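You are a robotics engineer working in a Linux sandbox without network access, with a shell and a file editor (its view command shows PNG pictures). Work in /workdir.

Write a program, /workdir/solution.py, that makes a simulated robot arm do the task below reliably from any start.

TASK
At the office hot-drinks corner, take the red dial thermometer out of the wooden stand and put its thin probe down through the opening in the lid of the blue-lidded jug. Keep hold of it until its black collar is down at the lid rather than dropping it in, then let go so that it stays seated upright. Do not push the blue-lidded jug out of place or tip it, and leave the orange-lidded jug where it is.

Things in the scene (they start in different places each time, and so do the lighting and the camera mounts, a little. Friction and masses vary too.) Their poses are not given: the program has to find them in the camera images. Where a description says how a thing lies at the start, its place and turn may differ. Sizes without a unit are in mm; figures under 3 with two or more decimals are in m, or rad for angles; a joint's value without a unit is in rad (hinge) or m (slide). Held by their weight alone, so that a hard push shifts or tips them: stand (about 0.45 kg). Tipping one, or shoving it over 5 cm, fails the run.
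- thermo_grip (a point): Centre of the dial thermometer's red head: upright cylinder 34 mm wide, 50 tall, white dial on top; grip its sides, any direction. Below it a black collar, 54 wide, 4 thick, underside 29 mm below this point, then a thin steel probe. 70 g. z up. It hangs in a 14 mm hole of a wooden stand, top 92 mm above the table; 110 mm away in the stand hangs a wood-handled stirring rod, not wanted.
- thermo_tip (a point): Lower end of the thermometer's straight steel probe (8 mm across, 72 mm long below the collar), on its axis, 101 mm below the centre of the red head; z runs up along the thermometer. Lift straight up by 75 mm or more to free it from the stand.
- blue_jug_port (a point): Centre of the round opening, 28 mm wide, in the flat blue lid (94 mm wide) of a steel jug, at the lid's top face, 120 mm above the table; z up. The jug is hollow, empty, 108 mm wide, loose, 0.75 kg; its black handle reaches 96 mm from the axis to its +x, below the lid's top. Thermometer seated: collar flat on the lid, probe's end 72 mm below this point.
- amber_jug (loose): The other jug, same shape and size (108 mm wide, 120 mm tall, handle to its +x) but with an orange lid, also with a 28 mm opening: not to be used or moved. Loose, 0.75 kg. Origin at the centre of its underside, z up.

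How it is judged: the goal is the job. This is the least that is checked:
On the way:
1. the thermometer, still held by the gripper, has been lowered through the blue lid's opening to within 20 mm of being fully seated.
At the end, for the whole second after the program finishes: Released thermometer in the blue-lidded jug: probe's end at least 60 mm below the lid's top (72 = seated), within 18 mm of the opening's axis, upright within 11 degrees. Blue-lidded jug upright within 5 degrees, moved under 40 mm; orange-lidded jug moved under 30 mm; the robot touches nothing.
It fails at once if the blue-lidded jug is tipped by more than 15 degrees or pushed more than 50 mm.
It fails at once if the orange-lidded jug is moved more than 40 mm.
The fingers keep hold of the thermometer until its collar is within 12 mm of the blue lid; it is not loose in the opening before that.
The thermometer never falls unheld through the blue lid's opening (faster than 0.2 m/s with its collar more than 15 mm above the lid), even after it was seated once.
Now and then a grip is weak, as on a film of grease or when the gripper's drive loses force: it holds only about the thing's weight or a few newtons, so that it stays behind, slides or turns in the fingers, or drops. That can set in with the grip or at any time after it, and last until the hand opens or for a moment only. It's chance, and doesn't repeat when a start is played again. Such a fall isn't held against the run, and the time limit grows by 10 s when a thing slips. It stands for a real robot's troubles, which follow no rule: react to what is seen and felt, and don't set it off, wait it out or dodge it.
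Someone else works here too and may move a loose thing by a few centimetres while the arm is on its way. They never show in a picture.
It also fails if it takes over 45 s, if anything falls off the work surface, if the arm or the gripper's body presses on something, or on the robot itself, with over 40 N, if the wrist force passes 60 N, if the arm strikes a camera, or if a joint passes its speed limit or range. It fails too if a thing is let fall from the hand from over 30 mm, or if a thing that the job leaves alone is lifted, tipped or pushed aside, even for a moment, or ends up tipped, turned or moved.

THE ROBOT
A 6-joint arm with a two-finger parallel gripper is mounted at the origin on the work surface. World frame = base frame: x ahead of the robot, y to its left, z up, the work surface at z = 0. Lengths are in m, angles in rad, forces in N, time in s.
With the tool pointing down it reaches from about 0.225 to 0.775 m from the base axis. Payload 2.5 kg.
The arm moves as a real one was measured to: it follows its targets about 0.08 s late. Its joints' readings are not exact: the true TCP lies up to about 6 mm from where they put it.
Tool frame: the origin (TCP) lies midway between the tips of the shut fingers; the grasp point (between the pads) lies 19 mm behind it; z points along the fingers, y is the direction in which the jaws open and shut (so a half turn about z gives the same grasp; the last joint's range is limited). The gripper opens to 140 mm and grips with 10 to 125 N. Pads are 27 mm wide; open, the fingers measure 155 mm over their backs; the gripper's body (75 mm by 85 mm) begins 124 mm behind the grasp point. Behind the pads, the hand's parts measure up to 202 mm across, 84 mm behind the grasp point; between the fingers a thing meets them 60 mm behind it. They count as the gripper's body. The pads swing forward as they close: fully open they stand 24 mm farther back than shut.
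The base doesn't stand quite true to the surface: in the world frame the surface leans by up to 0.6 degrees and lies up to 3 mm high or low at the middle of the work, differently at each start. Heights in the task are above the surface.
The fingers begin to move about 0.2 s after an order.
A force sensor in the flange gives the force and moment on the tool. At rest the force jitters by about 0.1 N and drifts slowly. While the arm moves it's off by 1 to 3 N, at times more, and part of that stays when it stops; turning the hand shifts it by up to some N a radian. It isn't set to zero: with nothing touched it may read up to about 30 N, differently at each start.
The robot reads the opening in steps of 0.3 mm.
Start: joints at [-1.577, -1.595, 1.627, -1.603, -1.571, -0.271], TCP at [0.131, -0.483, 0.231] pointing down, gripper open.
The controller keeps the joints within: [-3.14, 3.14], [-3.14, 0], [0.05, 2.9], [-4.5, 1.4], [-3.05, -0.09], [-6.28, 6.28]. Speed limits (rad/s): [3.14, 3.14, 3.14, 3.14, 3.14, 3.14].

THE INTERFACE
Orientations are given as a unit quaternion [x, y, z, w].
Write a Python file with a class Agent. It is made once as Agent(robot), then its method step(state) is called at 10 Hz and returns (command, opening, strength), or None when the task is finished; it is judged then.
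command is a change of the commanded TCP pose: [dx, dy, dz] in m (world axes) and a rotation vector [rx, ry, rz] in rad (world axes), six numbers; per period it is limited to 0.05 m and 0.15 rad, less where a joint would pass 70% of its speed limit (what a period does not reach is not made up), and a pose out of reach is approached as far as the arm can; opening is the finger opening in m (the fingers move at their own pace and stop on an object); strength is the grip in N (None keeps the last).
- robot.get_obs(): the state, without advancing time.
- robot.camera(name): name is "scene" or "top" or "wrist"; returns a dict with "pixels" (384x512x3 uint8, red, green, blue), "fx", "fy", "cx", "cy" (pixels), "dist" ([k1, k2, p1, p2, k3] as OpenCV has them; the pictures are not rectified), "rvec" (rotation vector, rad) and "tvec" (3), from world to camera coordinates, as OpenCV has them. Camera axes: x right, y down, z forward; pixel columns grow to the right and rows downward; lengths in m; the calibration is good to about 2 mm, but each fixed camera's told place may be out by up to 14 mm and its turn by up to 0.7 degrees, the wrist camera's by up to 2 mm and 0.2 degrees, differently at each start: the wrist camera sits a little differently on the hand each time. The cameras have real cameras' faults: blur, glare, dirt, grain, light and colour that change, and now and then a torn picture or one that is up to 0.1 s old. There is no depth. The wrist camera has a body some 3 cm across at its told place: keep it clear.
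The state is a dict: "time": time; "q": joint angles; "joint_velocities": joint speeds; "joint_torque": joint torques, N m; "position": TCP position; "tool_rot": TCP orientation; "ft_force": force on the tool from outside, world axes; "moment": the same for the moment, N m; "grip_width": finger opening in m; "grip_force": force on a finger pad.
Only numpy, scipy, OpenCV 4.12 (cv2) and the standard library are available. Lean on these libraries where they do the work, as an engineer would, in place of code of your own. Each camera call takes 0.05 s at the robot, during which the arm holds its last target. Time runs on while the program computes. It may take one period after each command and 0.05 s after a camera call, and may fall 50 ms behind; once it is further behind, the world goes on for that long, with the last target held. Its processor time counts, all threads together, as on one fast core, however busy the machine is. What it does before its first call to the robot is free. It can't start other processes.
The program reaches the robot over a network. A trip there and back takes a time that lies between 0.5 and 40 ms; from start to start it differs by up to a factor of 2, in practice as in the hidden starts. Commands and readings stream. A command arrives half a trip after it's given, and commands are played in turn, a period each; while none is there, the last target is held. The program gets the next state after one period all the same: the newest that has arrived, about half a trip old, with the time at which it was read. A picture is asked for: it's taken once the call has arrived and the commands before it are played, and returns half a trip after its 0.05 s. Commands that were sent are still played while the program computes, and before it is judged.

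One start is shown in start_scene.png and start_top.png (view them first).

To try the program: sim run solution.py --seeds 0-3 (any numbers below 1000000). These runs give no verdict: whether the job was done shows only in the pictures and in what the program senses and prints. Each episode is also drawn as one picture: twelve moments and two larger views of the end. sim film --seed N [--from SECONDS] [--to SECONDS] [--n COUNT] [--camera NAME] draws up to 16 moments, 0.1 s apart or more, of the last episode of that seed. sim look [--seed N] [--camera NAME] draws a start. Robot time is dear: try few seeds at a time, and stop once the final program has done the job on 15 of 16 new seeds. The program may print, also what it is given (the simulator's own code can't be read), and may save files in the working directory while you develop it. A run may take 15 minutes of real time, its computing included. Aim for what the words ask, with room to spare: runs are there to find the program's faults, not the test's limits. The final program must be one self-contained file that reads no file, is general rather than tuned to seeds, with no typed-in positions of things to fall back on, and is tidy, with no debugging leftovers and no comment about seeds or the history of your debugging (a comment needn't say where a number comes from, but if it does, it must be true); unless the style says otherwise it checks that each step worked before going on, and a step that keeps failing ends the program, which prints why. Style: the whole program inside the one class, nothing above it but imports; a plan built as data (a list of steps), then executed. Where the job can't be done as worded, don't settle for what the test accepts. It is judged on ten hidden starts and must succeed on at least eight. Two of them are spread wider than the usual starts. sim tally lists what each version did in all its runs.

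View /workdir/start_scene.png

View /workdir/start_top.png

```bash
cd /workdir; ls -la; sim --help; sim run --help; sim look --help; sim film --help; nproc; python3 -V
```

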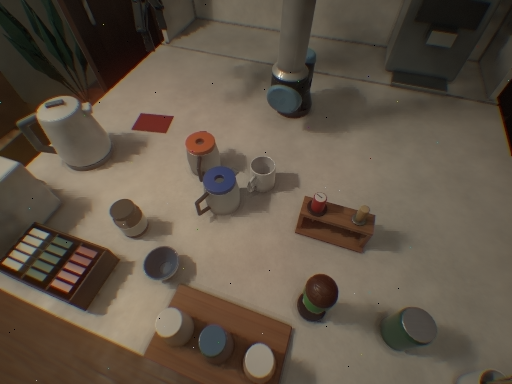

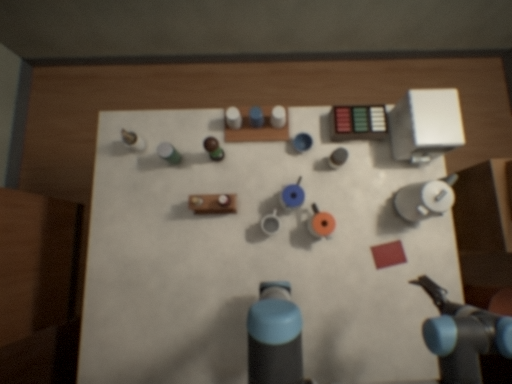

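```text
total 440
drwxr-xr-x  3 agent agent   4096 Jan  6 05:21 .
drwxr-xr-x 23 root  root    4096 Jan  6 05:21 ..
drwxr-xr-x  2 agent agent   4096 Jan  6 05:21 pics
-rw-r--r--  1 agent agent 212391 Jan  1  1970 start_scene.png
-rw-r--r--  1 agent agent 224671 Jan  1  1970 start_top.png
usage: sim [-h] {run,look,film,tally} ...

positional arguments:
  {run,look,film,tally}

options:
  -h, --help            show this help message and exit
usage: sim run [-h] [--seeds SEEDS] [--film] program

positional arguments:
  program

options:
  -h, --help     show this help message and exit
  --seeds SEEDS
  --film
usage: sim look [-h] [--seed SEED] [--camera CAMERA]

options:
  -h, --help       show this help message and exit
  --seed SEED
  --camera CAMERA
usage: sim film [-h] [--seed SEED] [--from START] [--to STOP] [--n N]
                [--camera CAMERA]

options:
  -h, --help       show this help message and exit
  --seed SEED
  --from START
  --to STOP
  --n N
  --camera CAMERA
4
Python 3.13.15
```

```bash
cd /workdir; for s in 1 2 3; do sim look --seed $s; done; sim look --seed 1 --camera wrist; ls pics; sim tally
```

```text
picture: /workdir/pics/look_1.png
picture: /workdir/pics/look_2.png
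picture: /workdir/pics/look_3.png
picture: /workdir/pics/look_4.png
look_1.png
look_2.png
look_3.png
look_4.png
no runs yet
```

View /workdir/pics/look_1.png

View /workdir/pics/look_2.png

View /workdir/pics/look_3.png

View /workdir/pics/look_4.png

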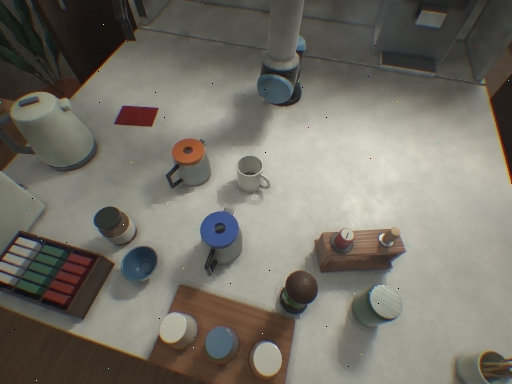

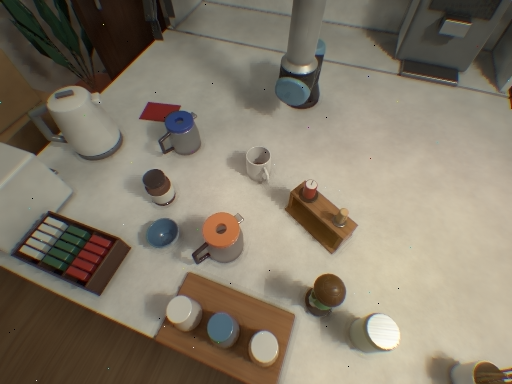

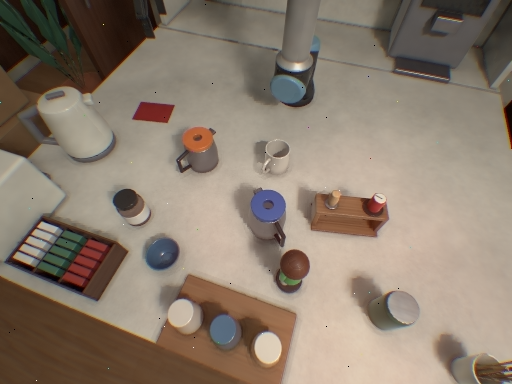

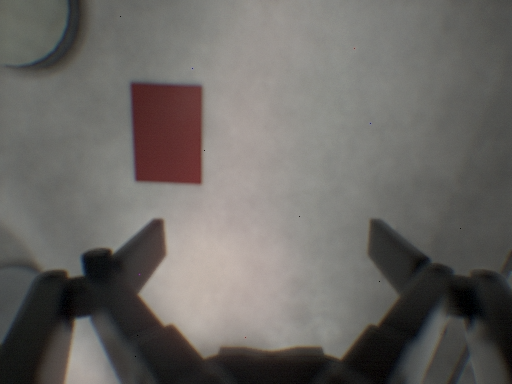

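```bash
cd /workdir; mkdir -p d; cat > probe.py <<'E'
import numpy as np, cv2, pickle, time
class Agent:
    def __init__(s, r): s.r=r; s.n=0
    def step(s, st):
        out={'st':st}
        for c in ('scene','top','wrist'):
            out[c]=s.r.camera(c)
        if s.n==0:
            print(st)
            for c in ('scene','top','wrist'): print(c,{k:v for k,v in out[c].items() if k!='pixels'})
        pickle.dump(out,open('/workdir/d/p_%d.pkl'%(time.time()*1000),'wb'))
        return None
E
sim run probe.py --seeds 0-7 | cut -c1-900 | head -40; ls d pics
```

```text
seed 0: ran (1.52 s)
  peaks (forces smoothed over 0.04 s; joint_speed as a share of its limit): {'wrist_N': 0.02, 'joint_speed': 0.0}
  printed:
    {'time': 0.0, 'q': array([-1.577316, -1.594512,  1.627236, -1.603488, -1.5708  , -0.271344]), 'joint_velocities': array([ 4.92010126e-04, -3.63852897e-04, -1.02413483e-03, -4.40390589e-04,
           -1.11173848e-03, -8.15688961e-06]), 'joint_torque': array([-4.39599734e-02, -2.22337860e+01, -2.36904975e+01, -2.67650029e+00,
           -1.39647449e-02,  1.85500675e-02]), 'position': array([ 0.13085538, -0.48256418,  0.23118574]), 'tool_rot': array([ 7.94273166e-01, -6.07560810e-01, -1.12023462e-05, -1.17955909e-05]), 'ft_force': array([  8.97040722,  16.8856811 , -28.26084102]), 'moment': array([ 0.57445255, -0.03698231,  0.16075986]), 'grip_force': 0.0, 'grip_width': 0.140112}
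    scene {'fx': 271.208, 'fy': 270.48, 'cx': 253.12399999999997, 'cy': 185.908, 'dist': array([ 0.057, -0.05 ,  0.   ,  0.   ,  0.   ]), 'rvec': array([ 1.56873855,  2.25087172, -0.6223717 ]), 'tvec': array([ 0.16110606, -0.36207989,  1.13509613])}
    top {'fx': 277.78133333333335, 'fy': 277.78133333333335, 'cx': 269.644, 'cy': 194.46533333333335, 'dist': array([0., 0., 0., 0., 0.]), 'rvec': array([ 2.12331484, -2.15184031,  0.16564564]), 'tvec': array([0.00572253, 0.54302564, 1.157901  ])}
    wrist {'fx': 309.88000000000005, 'fy': 309.456, 'cx': 263.3, 'cy': 194.42000000000002, 'dist': array([-0.05678,  0.06827, -0.00022,  0.00083, -0.02181]), 'rvec': array([-0.40588476,  3.0640458 ,  0.3522594 ]), 'tvec': array([0.00374745, 0.45699247, 0.57334008])}
seed 1: ran (1.52 s)
  peaks (forces smoothed over 0.04 s; joint_speed as a share of its limit): {'wrist_N': 0.03, 'joint_speed': 0.0}
  printed:
    {'time': 0.0, 'q': array([-1.577292, -1.594488,  1.6272  , -1.603512, -1.5708  , -0.271284]), 'joint_velocities': array([-0.00018513,  0.00020517, -0.00085111,  0.00023329,  0.00122973,
            0.00064229]), 'joint_torque': array([  0.24956853, -22.55801317, -23.65062059,  -2.65781434,
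             0.05262889,   0.04310042]), 'position': array([ 0.13086681, -0.48258377,  0.23119428]), 'tool_rot': array([ 7.94262229e-01, -6.07575107e-01, -3.59586571e-07,  2.57233656e-06]), 'ft_force': array([  2.4163579 , -16.35103752,  -7.2942777 ]), 'moment': array([ 0.03926161, -0.01487108,  0.0538723 ]), 'grip_force': 0.0, 'grip_width': 0.140112}
    scene {'fx': 271.208, 'fy': 270.48, 'cx': 253.12399999999997, 'cy': 185.908, 'dist': array([ 0.057, -0.05 ,  0.   ,  0.   ,  0.   ]), 'rvec': array([ 1.63561967,  2.17311253, -0.62944448]), 'tvec': array([ 0.11976214, -0.38399664,  1.10584298])}
    top {'fx': 277.78133333333335, 'fy': 277.78133333333335, 'cx': 269.644, 'cy': 194.46533333333335, 'dist': array([0., 0., 0., 0., 0.]), 'rvec': array([ 2.11334596, -2.15691238,  0.16280445]), 'tvec': array([0.03425114, 0.52898645, 1.17317869])}
    wrist {'fx': 309.88000000000005, 'fy': 309.456, 'cx': 263.3, 'cy': 194.42000000000002, 'dist': array([-0.05678,  0.06827, -0.00022,  0.00083, -0.02181]), 'rvec': array([-0.40588484,  3.06404585,  0.3522595 ]), 'tvec': array([0.00374842, 0.45699265, 0.57333969])}
seed 2: ran (1.51 s)
  peaks (forces smoothed over 0.04 s; joint_speed as a share of its limit): {'wrist_N': 0.02, 'joint_speed': 0.0}
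  printed:
    {'time': 0.0, 'q': array([-1.577268, -1.594488,  1.627212, -1.6035  , -1.570812, -0.271272]), 'joint_velocities': array([ 7.90227819e-06, -2.57726473e-04,  2.48474000e-04,  6.77258086e-04,
            6.43079036e-04, -6.15278663e-04]), 'joint_torque': array([-1.10048119e-01, -2.22755442e+01, -2.36956758e+01, -2.67993522e+00,
           -1.35268315e-02, -3.33932147e-02]), 'position': array([ 0.13087432, -0.4825722 ,  0.23118718]), 'tool_rot': array([ 7.94265875e-01, -6.07570342e-01, -1.23776366e-05, -3.39132695e-06]), 'ft_force': array([ -0.67387193,  -6.02240259, -24.32013311]), 'moment': array([ 0.10608548, -0.3726487 ,  0.0900493 ]), 'grip_force': 0.0, 'grip_width': 0.140112}
    scene {'fx': 271.208, 'fy': 270.48, 'cx': 253.12399999999997, 'cy': 185.908, 'dist': array([ 0.057, -0.05 ,  0.   ,  0.   ,  0.   ]), 'rvec': array([ 1.56012037,  2.26140914, -0.65422369]), 'tvec': array([ 0.18218353, -0.3770153 ,  1.12452573])}
    top {'fx': 277.78133333333335, 'fy': 277.78133333333335, 'cx': 269.644, 'cy': 194.46533333333335, 'dist': array([0., 0., 0., 0., 0.]), 'rvec': array([ 2.15717892, -2.12581869,  0.19871653]), 'tvec': array([-0.00692499,  0.54766182,  1.1796068 ])}
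    wrist {'fx': 309.88000000000005, 'fy': 309.456, 'cx': 263.3, 'cy': 194.42000000000002, 'dist': array([-0.05678,  0.06827, -0.00022,  0.00083, -0.02181]), 'rvec': array([-0.4058846 ,  3.06404589,  0.35225953]), 'tvec': array([0.00374839, 0.45699251, 0.57333979])}
seed 3: ran (1.51 s)
  peaks (forces smoothed over 0.04 s; joint_speed as a share of its limit): {'wrist_N': 0.02, 'joint_speed': 0.0}
  printed:
    {'time': 0.0, 'q': array([-1.577292, -1.594488,  1.6272  , -1.6035  , -1.570764, -0.271296]), 'joint_velocities': array([-9.61401193e-04,  2.47451672e-05, -8.23236055e-04,  1.69791394e-03,
           -1.58870746e-03,  8.45017525e-06]), 'joint_torque': array([-2.67956193e-01, -2.25158024e+01, -2.36946915e+01, -2.62021111e+00,
           -7.27307359e-03, -6.64897297e-03]), 'position': array([ 0.13087922, -0.48257973,  0.23119308]), 'tool_rot': array([ 7.94265875e-01, -6.07570342e-01,  1.03935304e-05, -1.30600084e-05]), 'ft_force': array([8.04718386, 0.15110698, 1.10985097]), 'moment': array([-0.01090602, -0.10329056,  0.06824081]), 'grip_force': 0.0, 'grip_width': 0.140112}
    scene {'fx': 271.208, 'fy': 270.48, 'cx': 253.12399999999997, 'cy': 185.908, 'dist': array([ 0.057, -0.05 ,  0.   ,  0.   ,  0.   ]), 'rvec': array([ 1.59866132,  2.24744521, -0.64266644]), 'tvec': array([ 0.17301795, -0.38753798,  1.11926516])}
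    top {'fx': 277.78133333333335, 'fy': 277.78133333333335, 'cx': 269.644, 'cy': 194.46533333333335, 'dist': array([0., 0., 0., 0., 0.]), 'rvec': array([ 2.16907426, -2.11933611,  0.14543917]), 'tvec': array([0.00789539, 0.51873665, 1.18877097])}
    wrist {'fx': 309.88000000000005, 'fy': 309.456, 'cx': 263.3, 'cy': 194.42000000000002, 'dist': array([-0.05678,  0.06827, -0.00022,  0.00083, -0.02181]), 'rvec': array([-0.40588462,  3.06404579,  0.35225929]), 'tvec': array([0.00374767, 0.45699282, 0.57333983])}
seed 4: ran (1.52 s)
  peaks (forces smoothed over 0.04 s; joint_speed as a share of its limit): {'wrist_N': 0.02, 'joint_speed': 0.0}
  printed:
    {'time': 0.0, 'q': array([-1.577292, -1.594488,  1.627212, -1.603476, -1.570788, -0.271296]), 'joint_velocities': array([-2.77520468e-04,  1.32197842e-04, -6.14911788e-04,  6.87548322e-05,
d:
p_1799212932212.pkl
p_1799212932554.pkl
p_1799212932688.pkl
p_1799212934097.pkl
p_1799212938555.pkl
p_1799212938972.pkl
p_1799212939687.pkl
p_1799212940125.pkl

pics:
look_1.png
look_2.png
look_3.png
look_4.png
```

```bash
cd /workdir; cat > an0.py <<'E'
import pickle,glob,numpy as np,cv2
from scipy.spatial.transform import Rotation as R
np.set_printoptions(precision=4,suppress=True)
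D=[pickle.load(open(f,'rb')) for f in sorted(glob.glob('d/p_*'))]
d=D[0]
for c in ('scene','top','wrist'):
    Rm=R.from_rotvec(d[c]['rvec']).as_matrix(); C=-Rm.T@d[c]['tvec']; print(c,C,Rm)
Rt=R.from_quat(d['st']['tool_rot']).as_matrix()
print(Rt); print('cam in tool',Rt.T@(C-d['st']['position']),Rt.T@Rm.T)
for c in ('scene','top'):
    ims=[x[c]['pixels'][...,::-1] for x in D]
    if c=='scene': ims=[cv2.resize(i[80:320,100:420],None,fx=1.5,fy=1.5,interpolation=cv2.INTER_CUBIC) for i in ims]
    else: ims=[cv2.resize(i[130:280,160:400],None,fx=2,fy=2,interpolation=cv2.INTER_CUBIC) for i in ims]
    cv2.imwrite('m_%s.png'%c,np.vstack([np.hstack(ims[:4]),np.hstack(ims[4:])]))
E
python3 an0.py
```

View /workdir/m_scene.png

View /workdir/m_top.png

```text
scene [0.9243 0.1558 0.7492] [[-0.355   0.9349  0.0004]
 [ 0.7903  0.3003 -0.5341]
 [-0.4995 -0.1893 -0.8454]]
top [0.3427 0.0206 1.2544] [[ 0.0131 -0.9997  0.0184]
 [-0.9858 -0.016  -0.167 ]
 [ 0.1672 -0.0159 -0.9858]]
wrist [ 0.1538 -0.5543  0.4546] [[-0.9655 -0.2604  0.0008]
 [-0.2535  0.9403  0.227 ]
 [-0.0598  0.219  -0.9739]]
[[ 0.2617 -0.9651 -0.    ]
 [-0.9651 -0.2617  0.    ]
 [-0.      0.     -1.    ]]
cam in tool [ 0.0752 -0.0033 -0.2234] [[-0.0013 -0.9739 -0.227 ]
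 [ 1.     -0.0014  0.0004]
 [-0.0008 -0.227   0.9739]]
```

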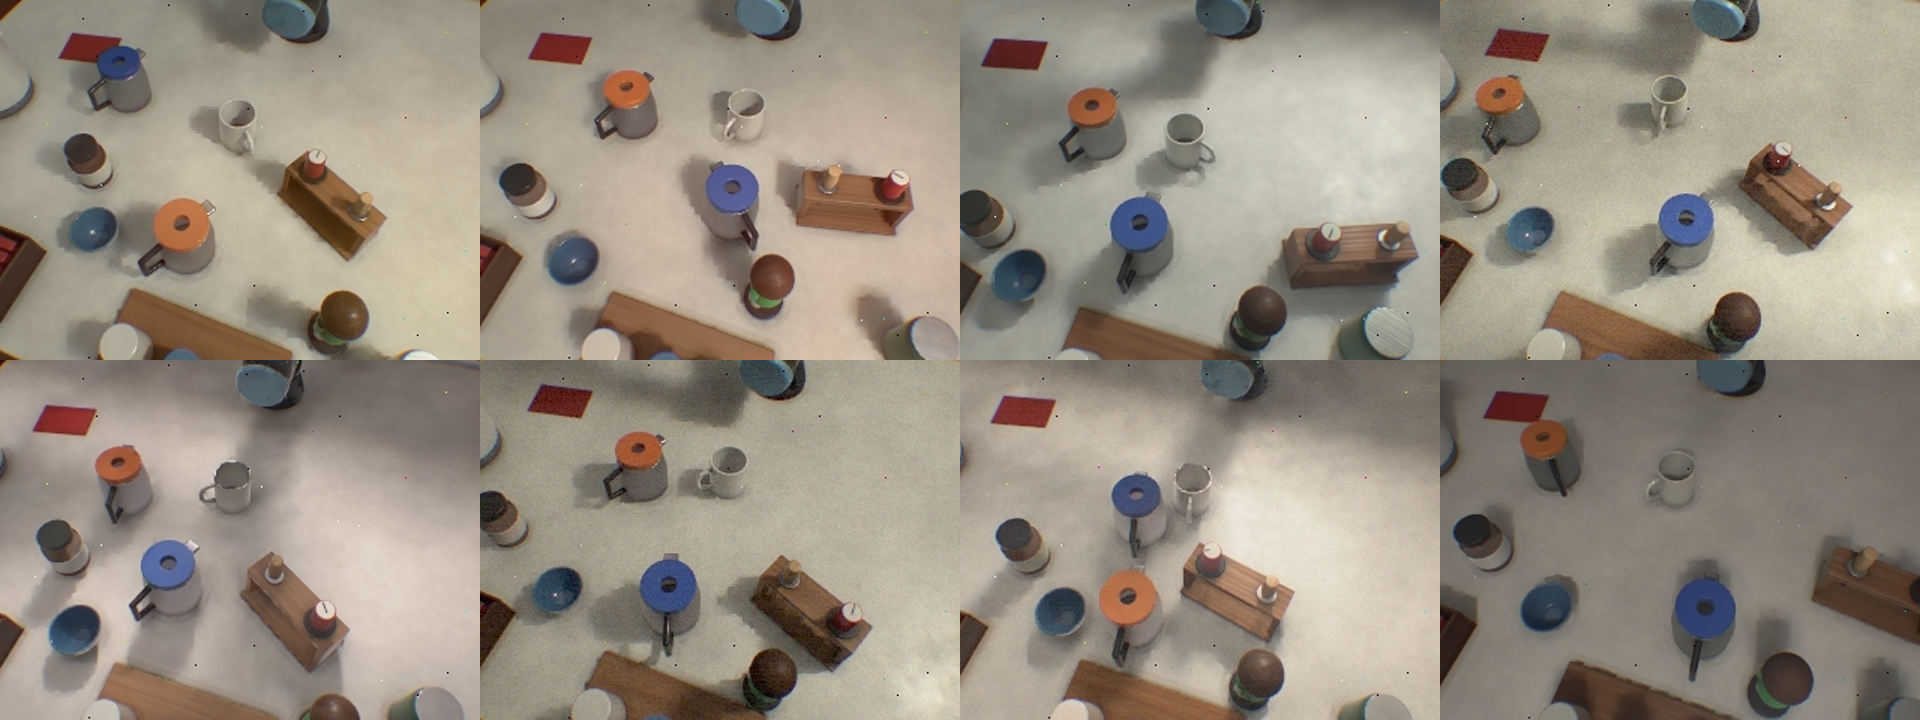

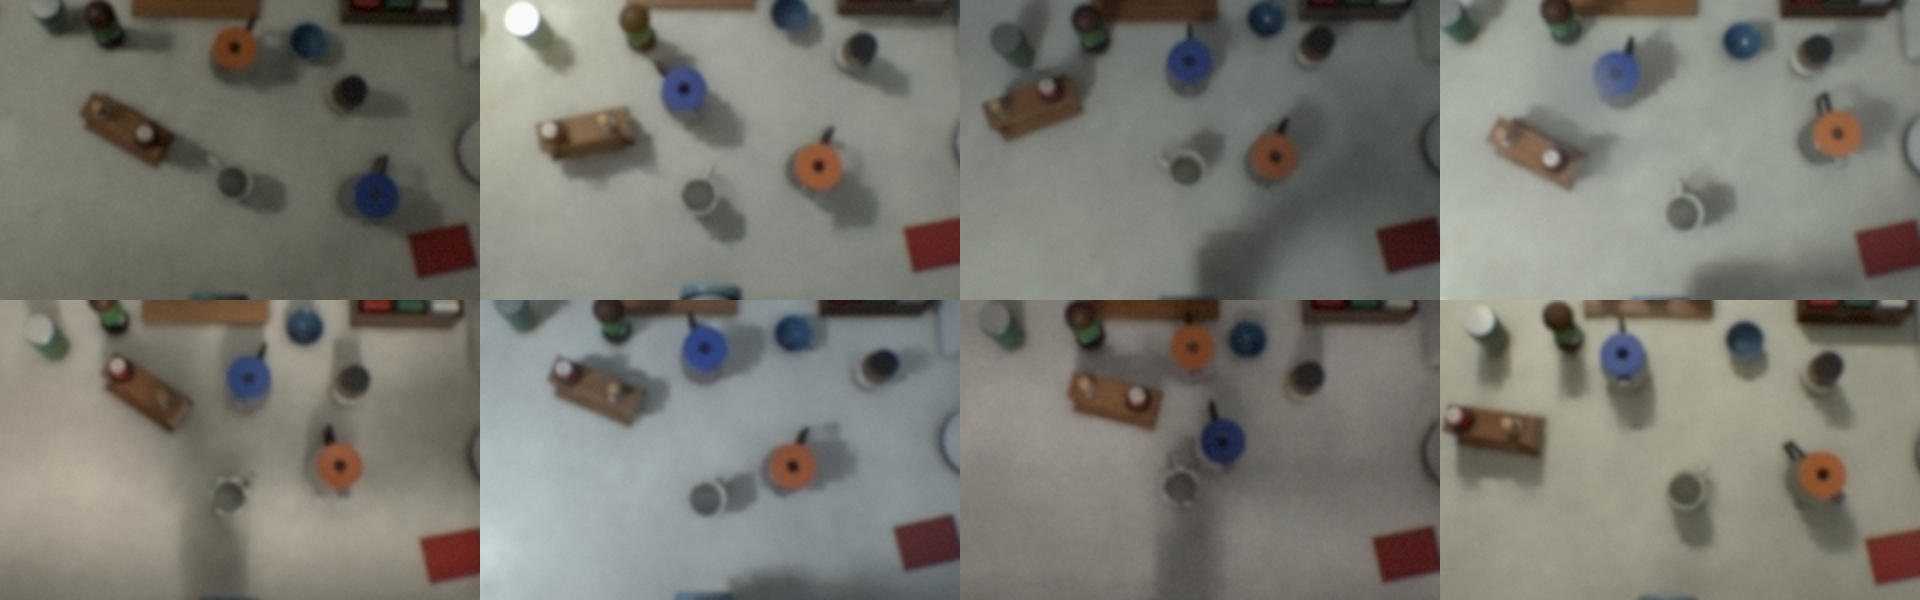

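```bash
cd /workdir; cat > an1.py <<'E'
import pickle,glob,numpy as np,cv2
D=[pickle.load(open(f,'rb')) for f in sorted(glob.glob('d/p_*'))]
rows=[]
for d in D:
    im=cv2.medianBlur(d['scene']['pixels'],3).astype(np.float32)
    g=np.median(im[100:300,130:420].reshape(-1,3),0); im=im/g
    r,gg,b=(im+0.05).transpose(2,0,1)
    red=(r-gg)/(r+gg)-1.0*np.abs(gg-b)/(gg+b+.1)
    blue=(b-gg)/(b+gg)
    rows.append(np.hstack([np.clip(im[...,::-1]*160,0,255),np.dstack([np.clip(red*500,0,255)]*3),np.dstack([np.clip(blue*600,0,255)]*3)])[60:384])
cv2.imwrite('m.png',np.vstack([rows[i] for i in (0,2,5,7)]).astype(np.uint8))
E
python3 an1.py
```

View /workdir/m.png

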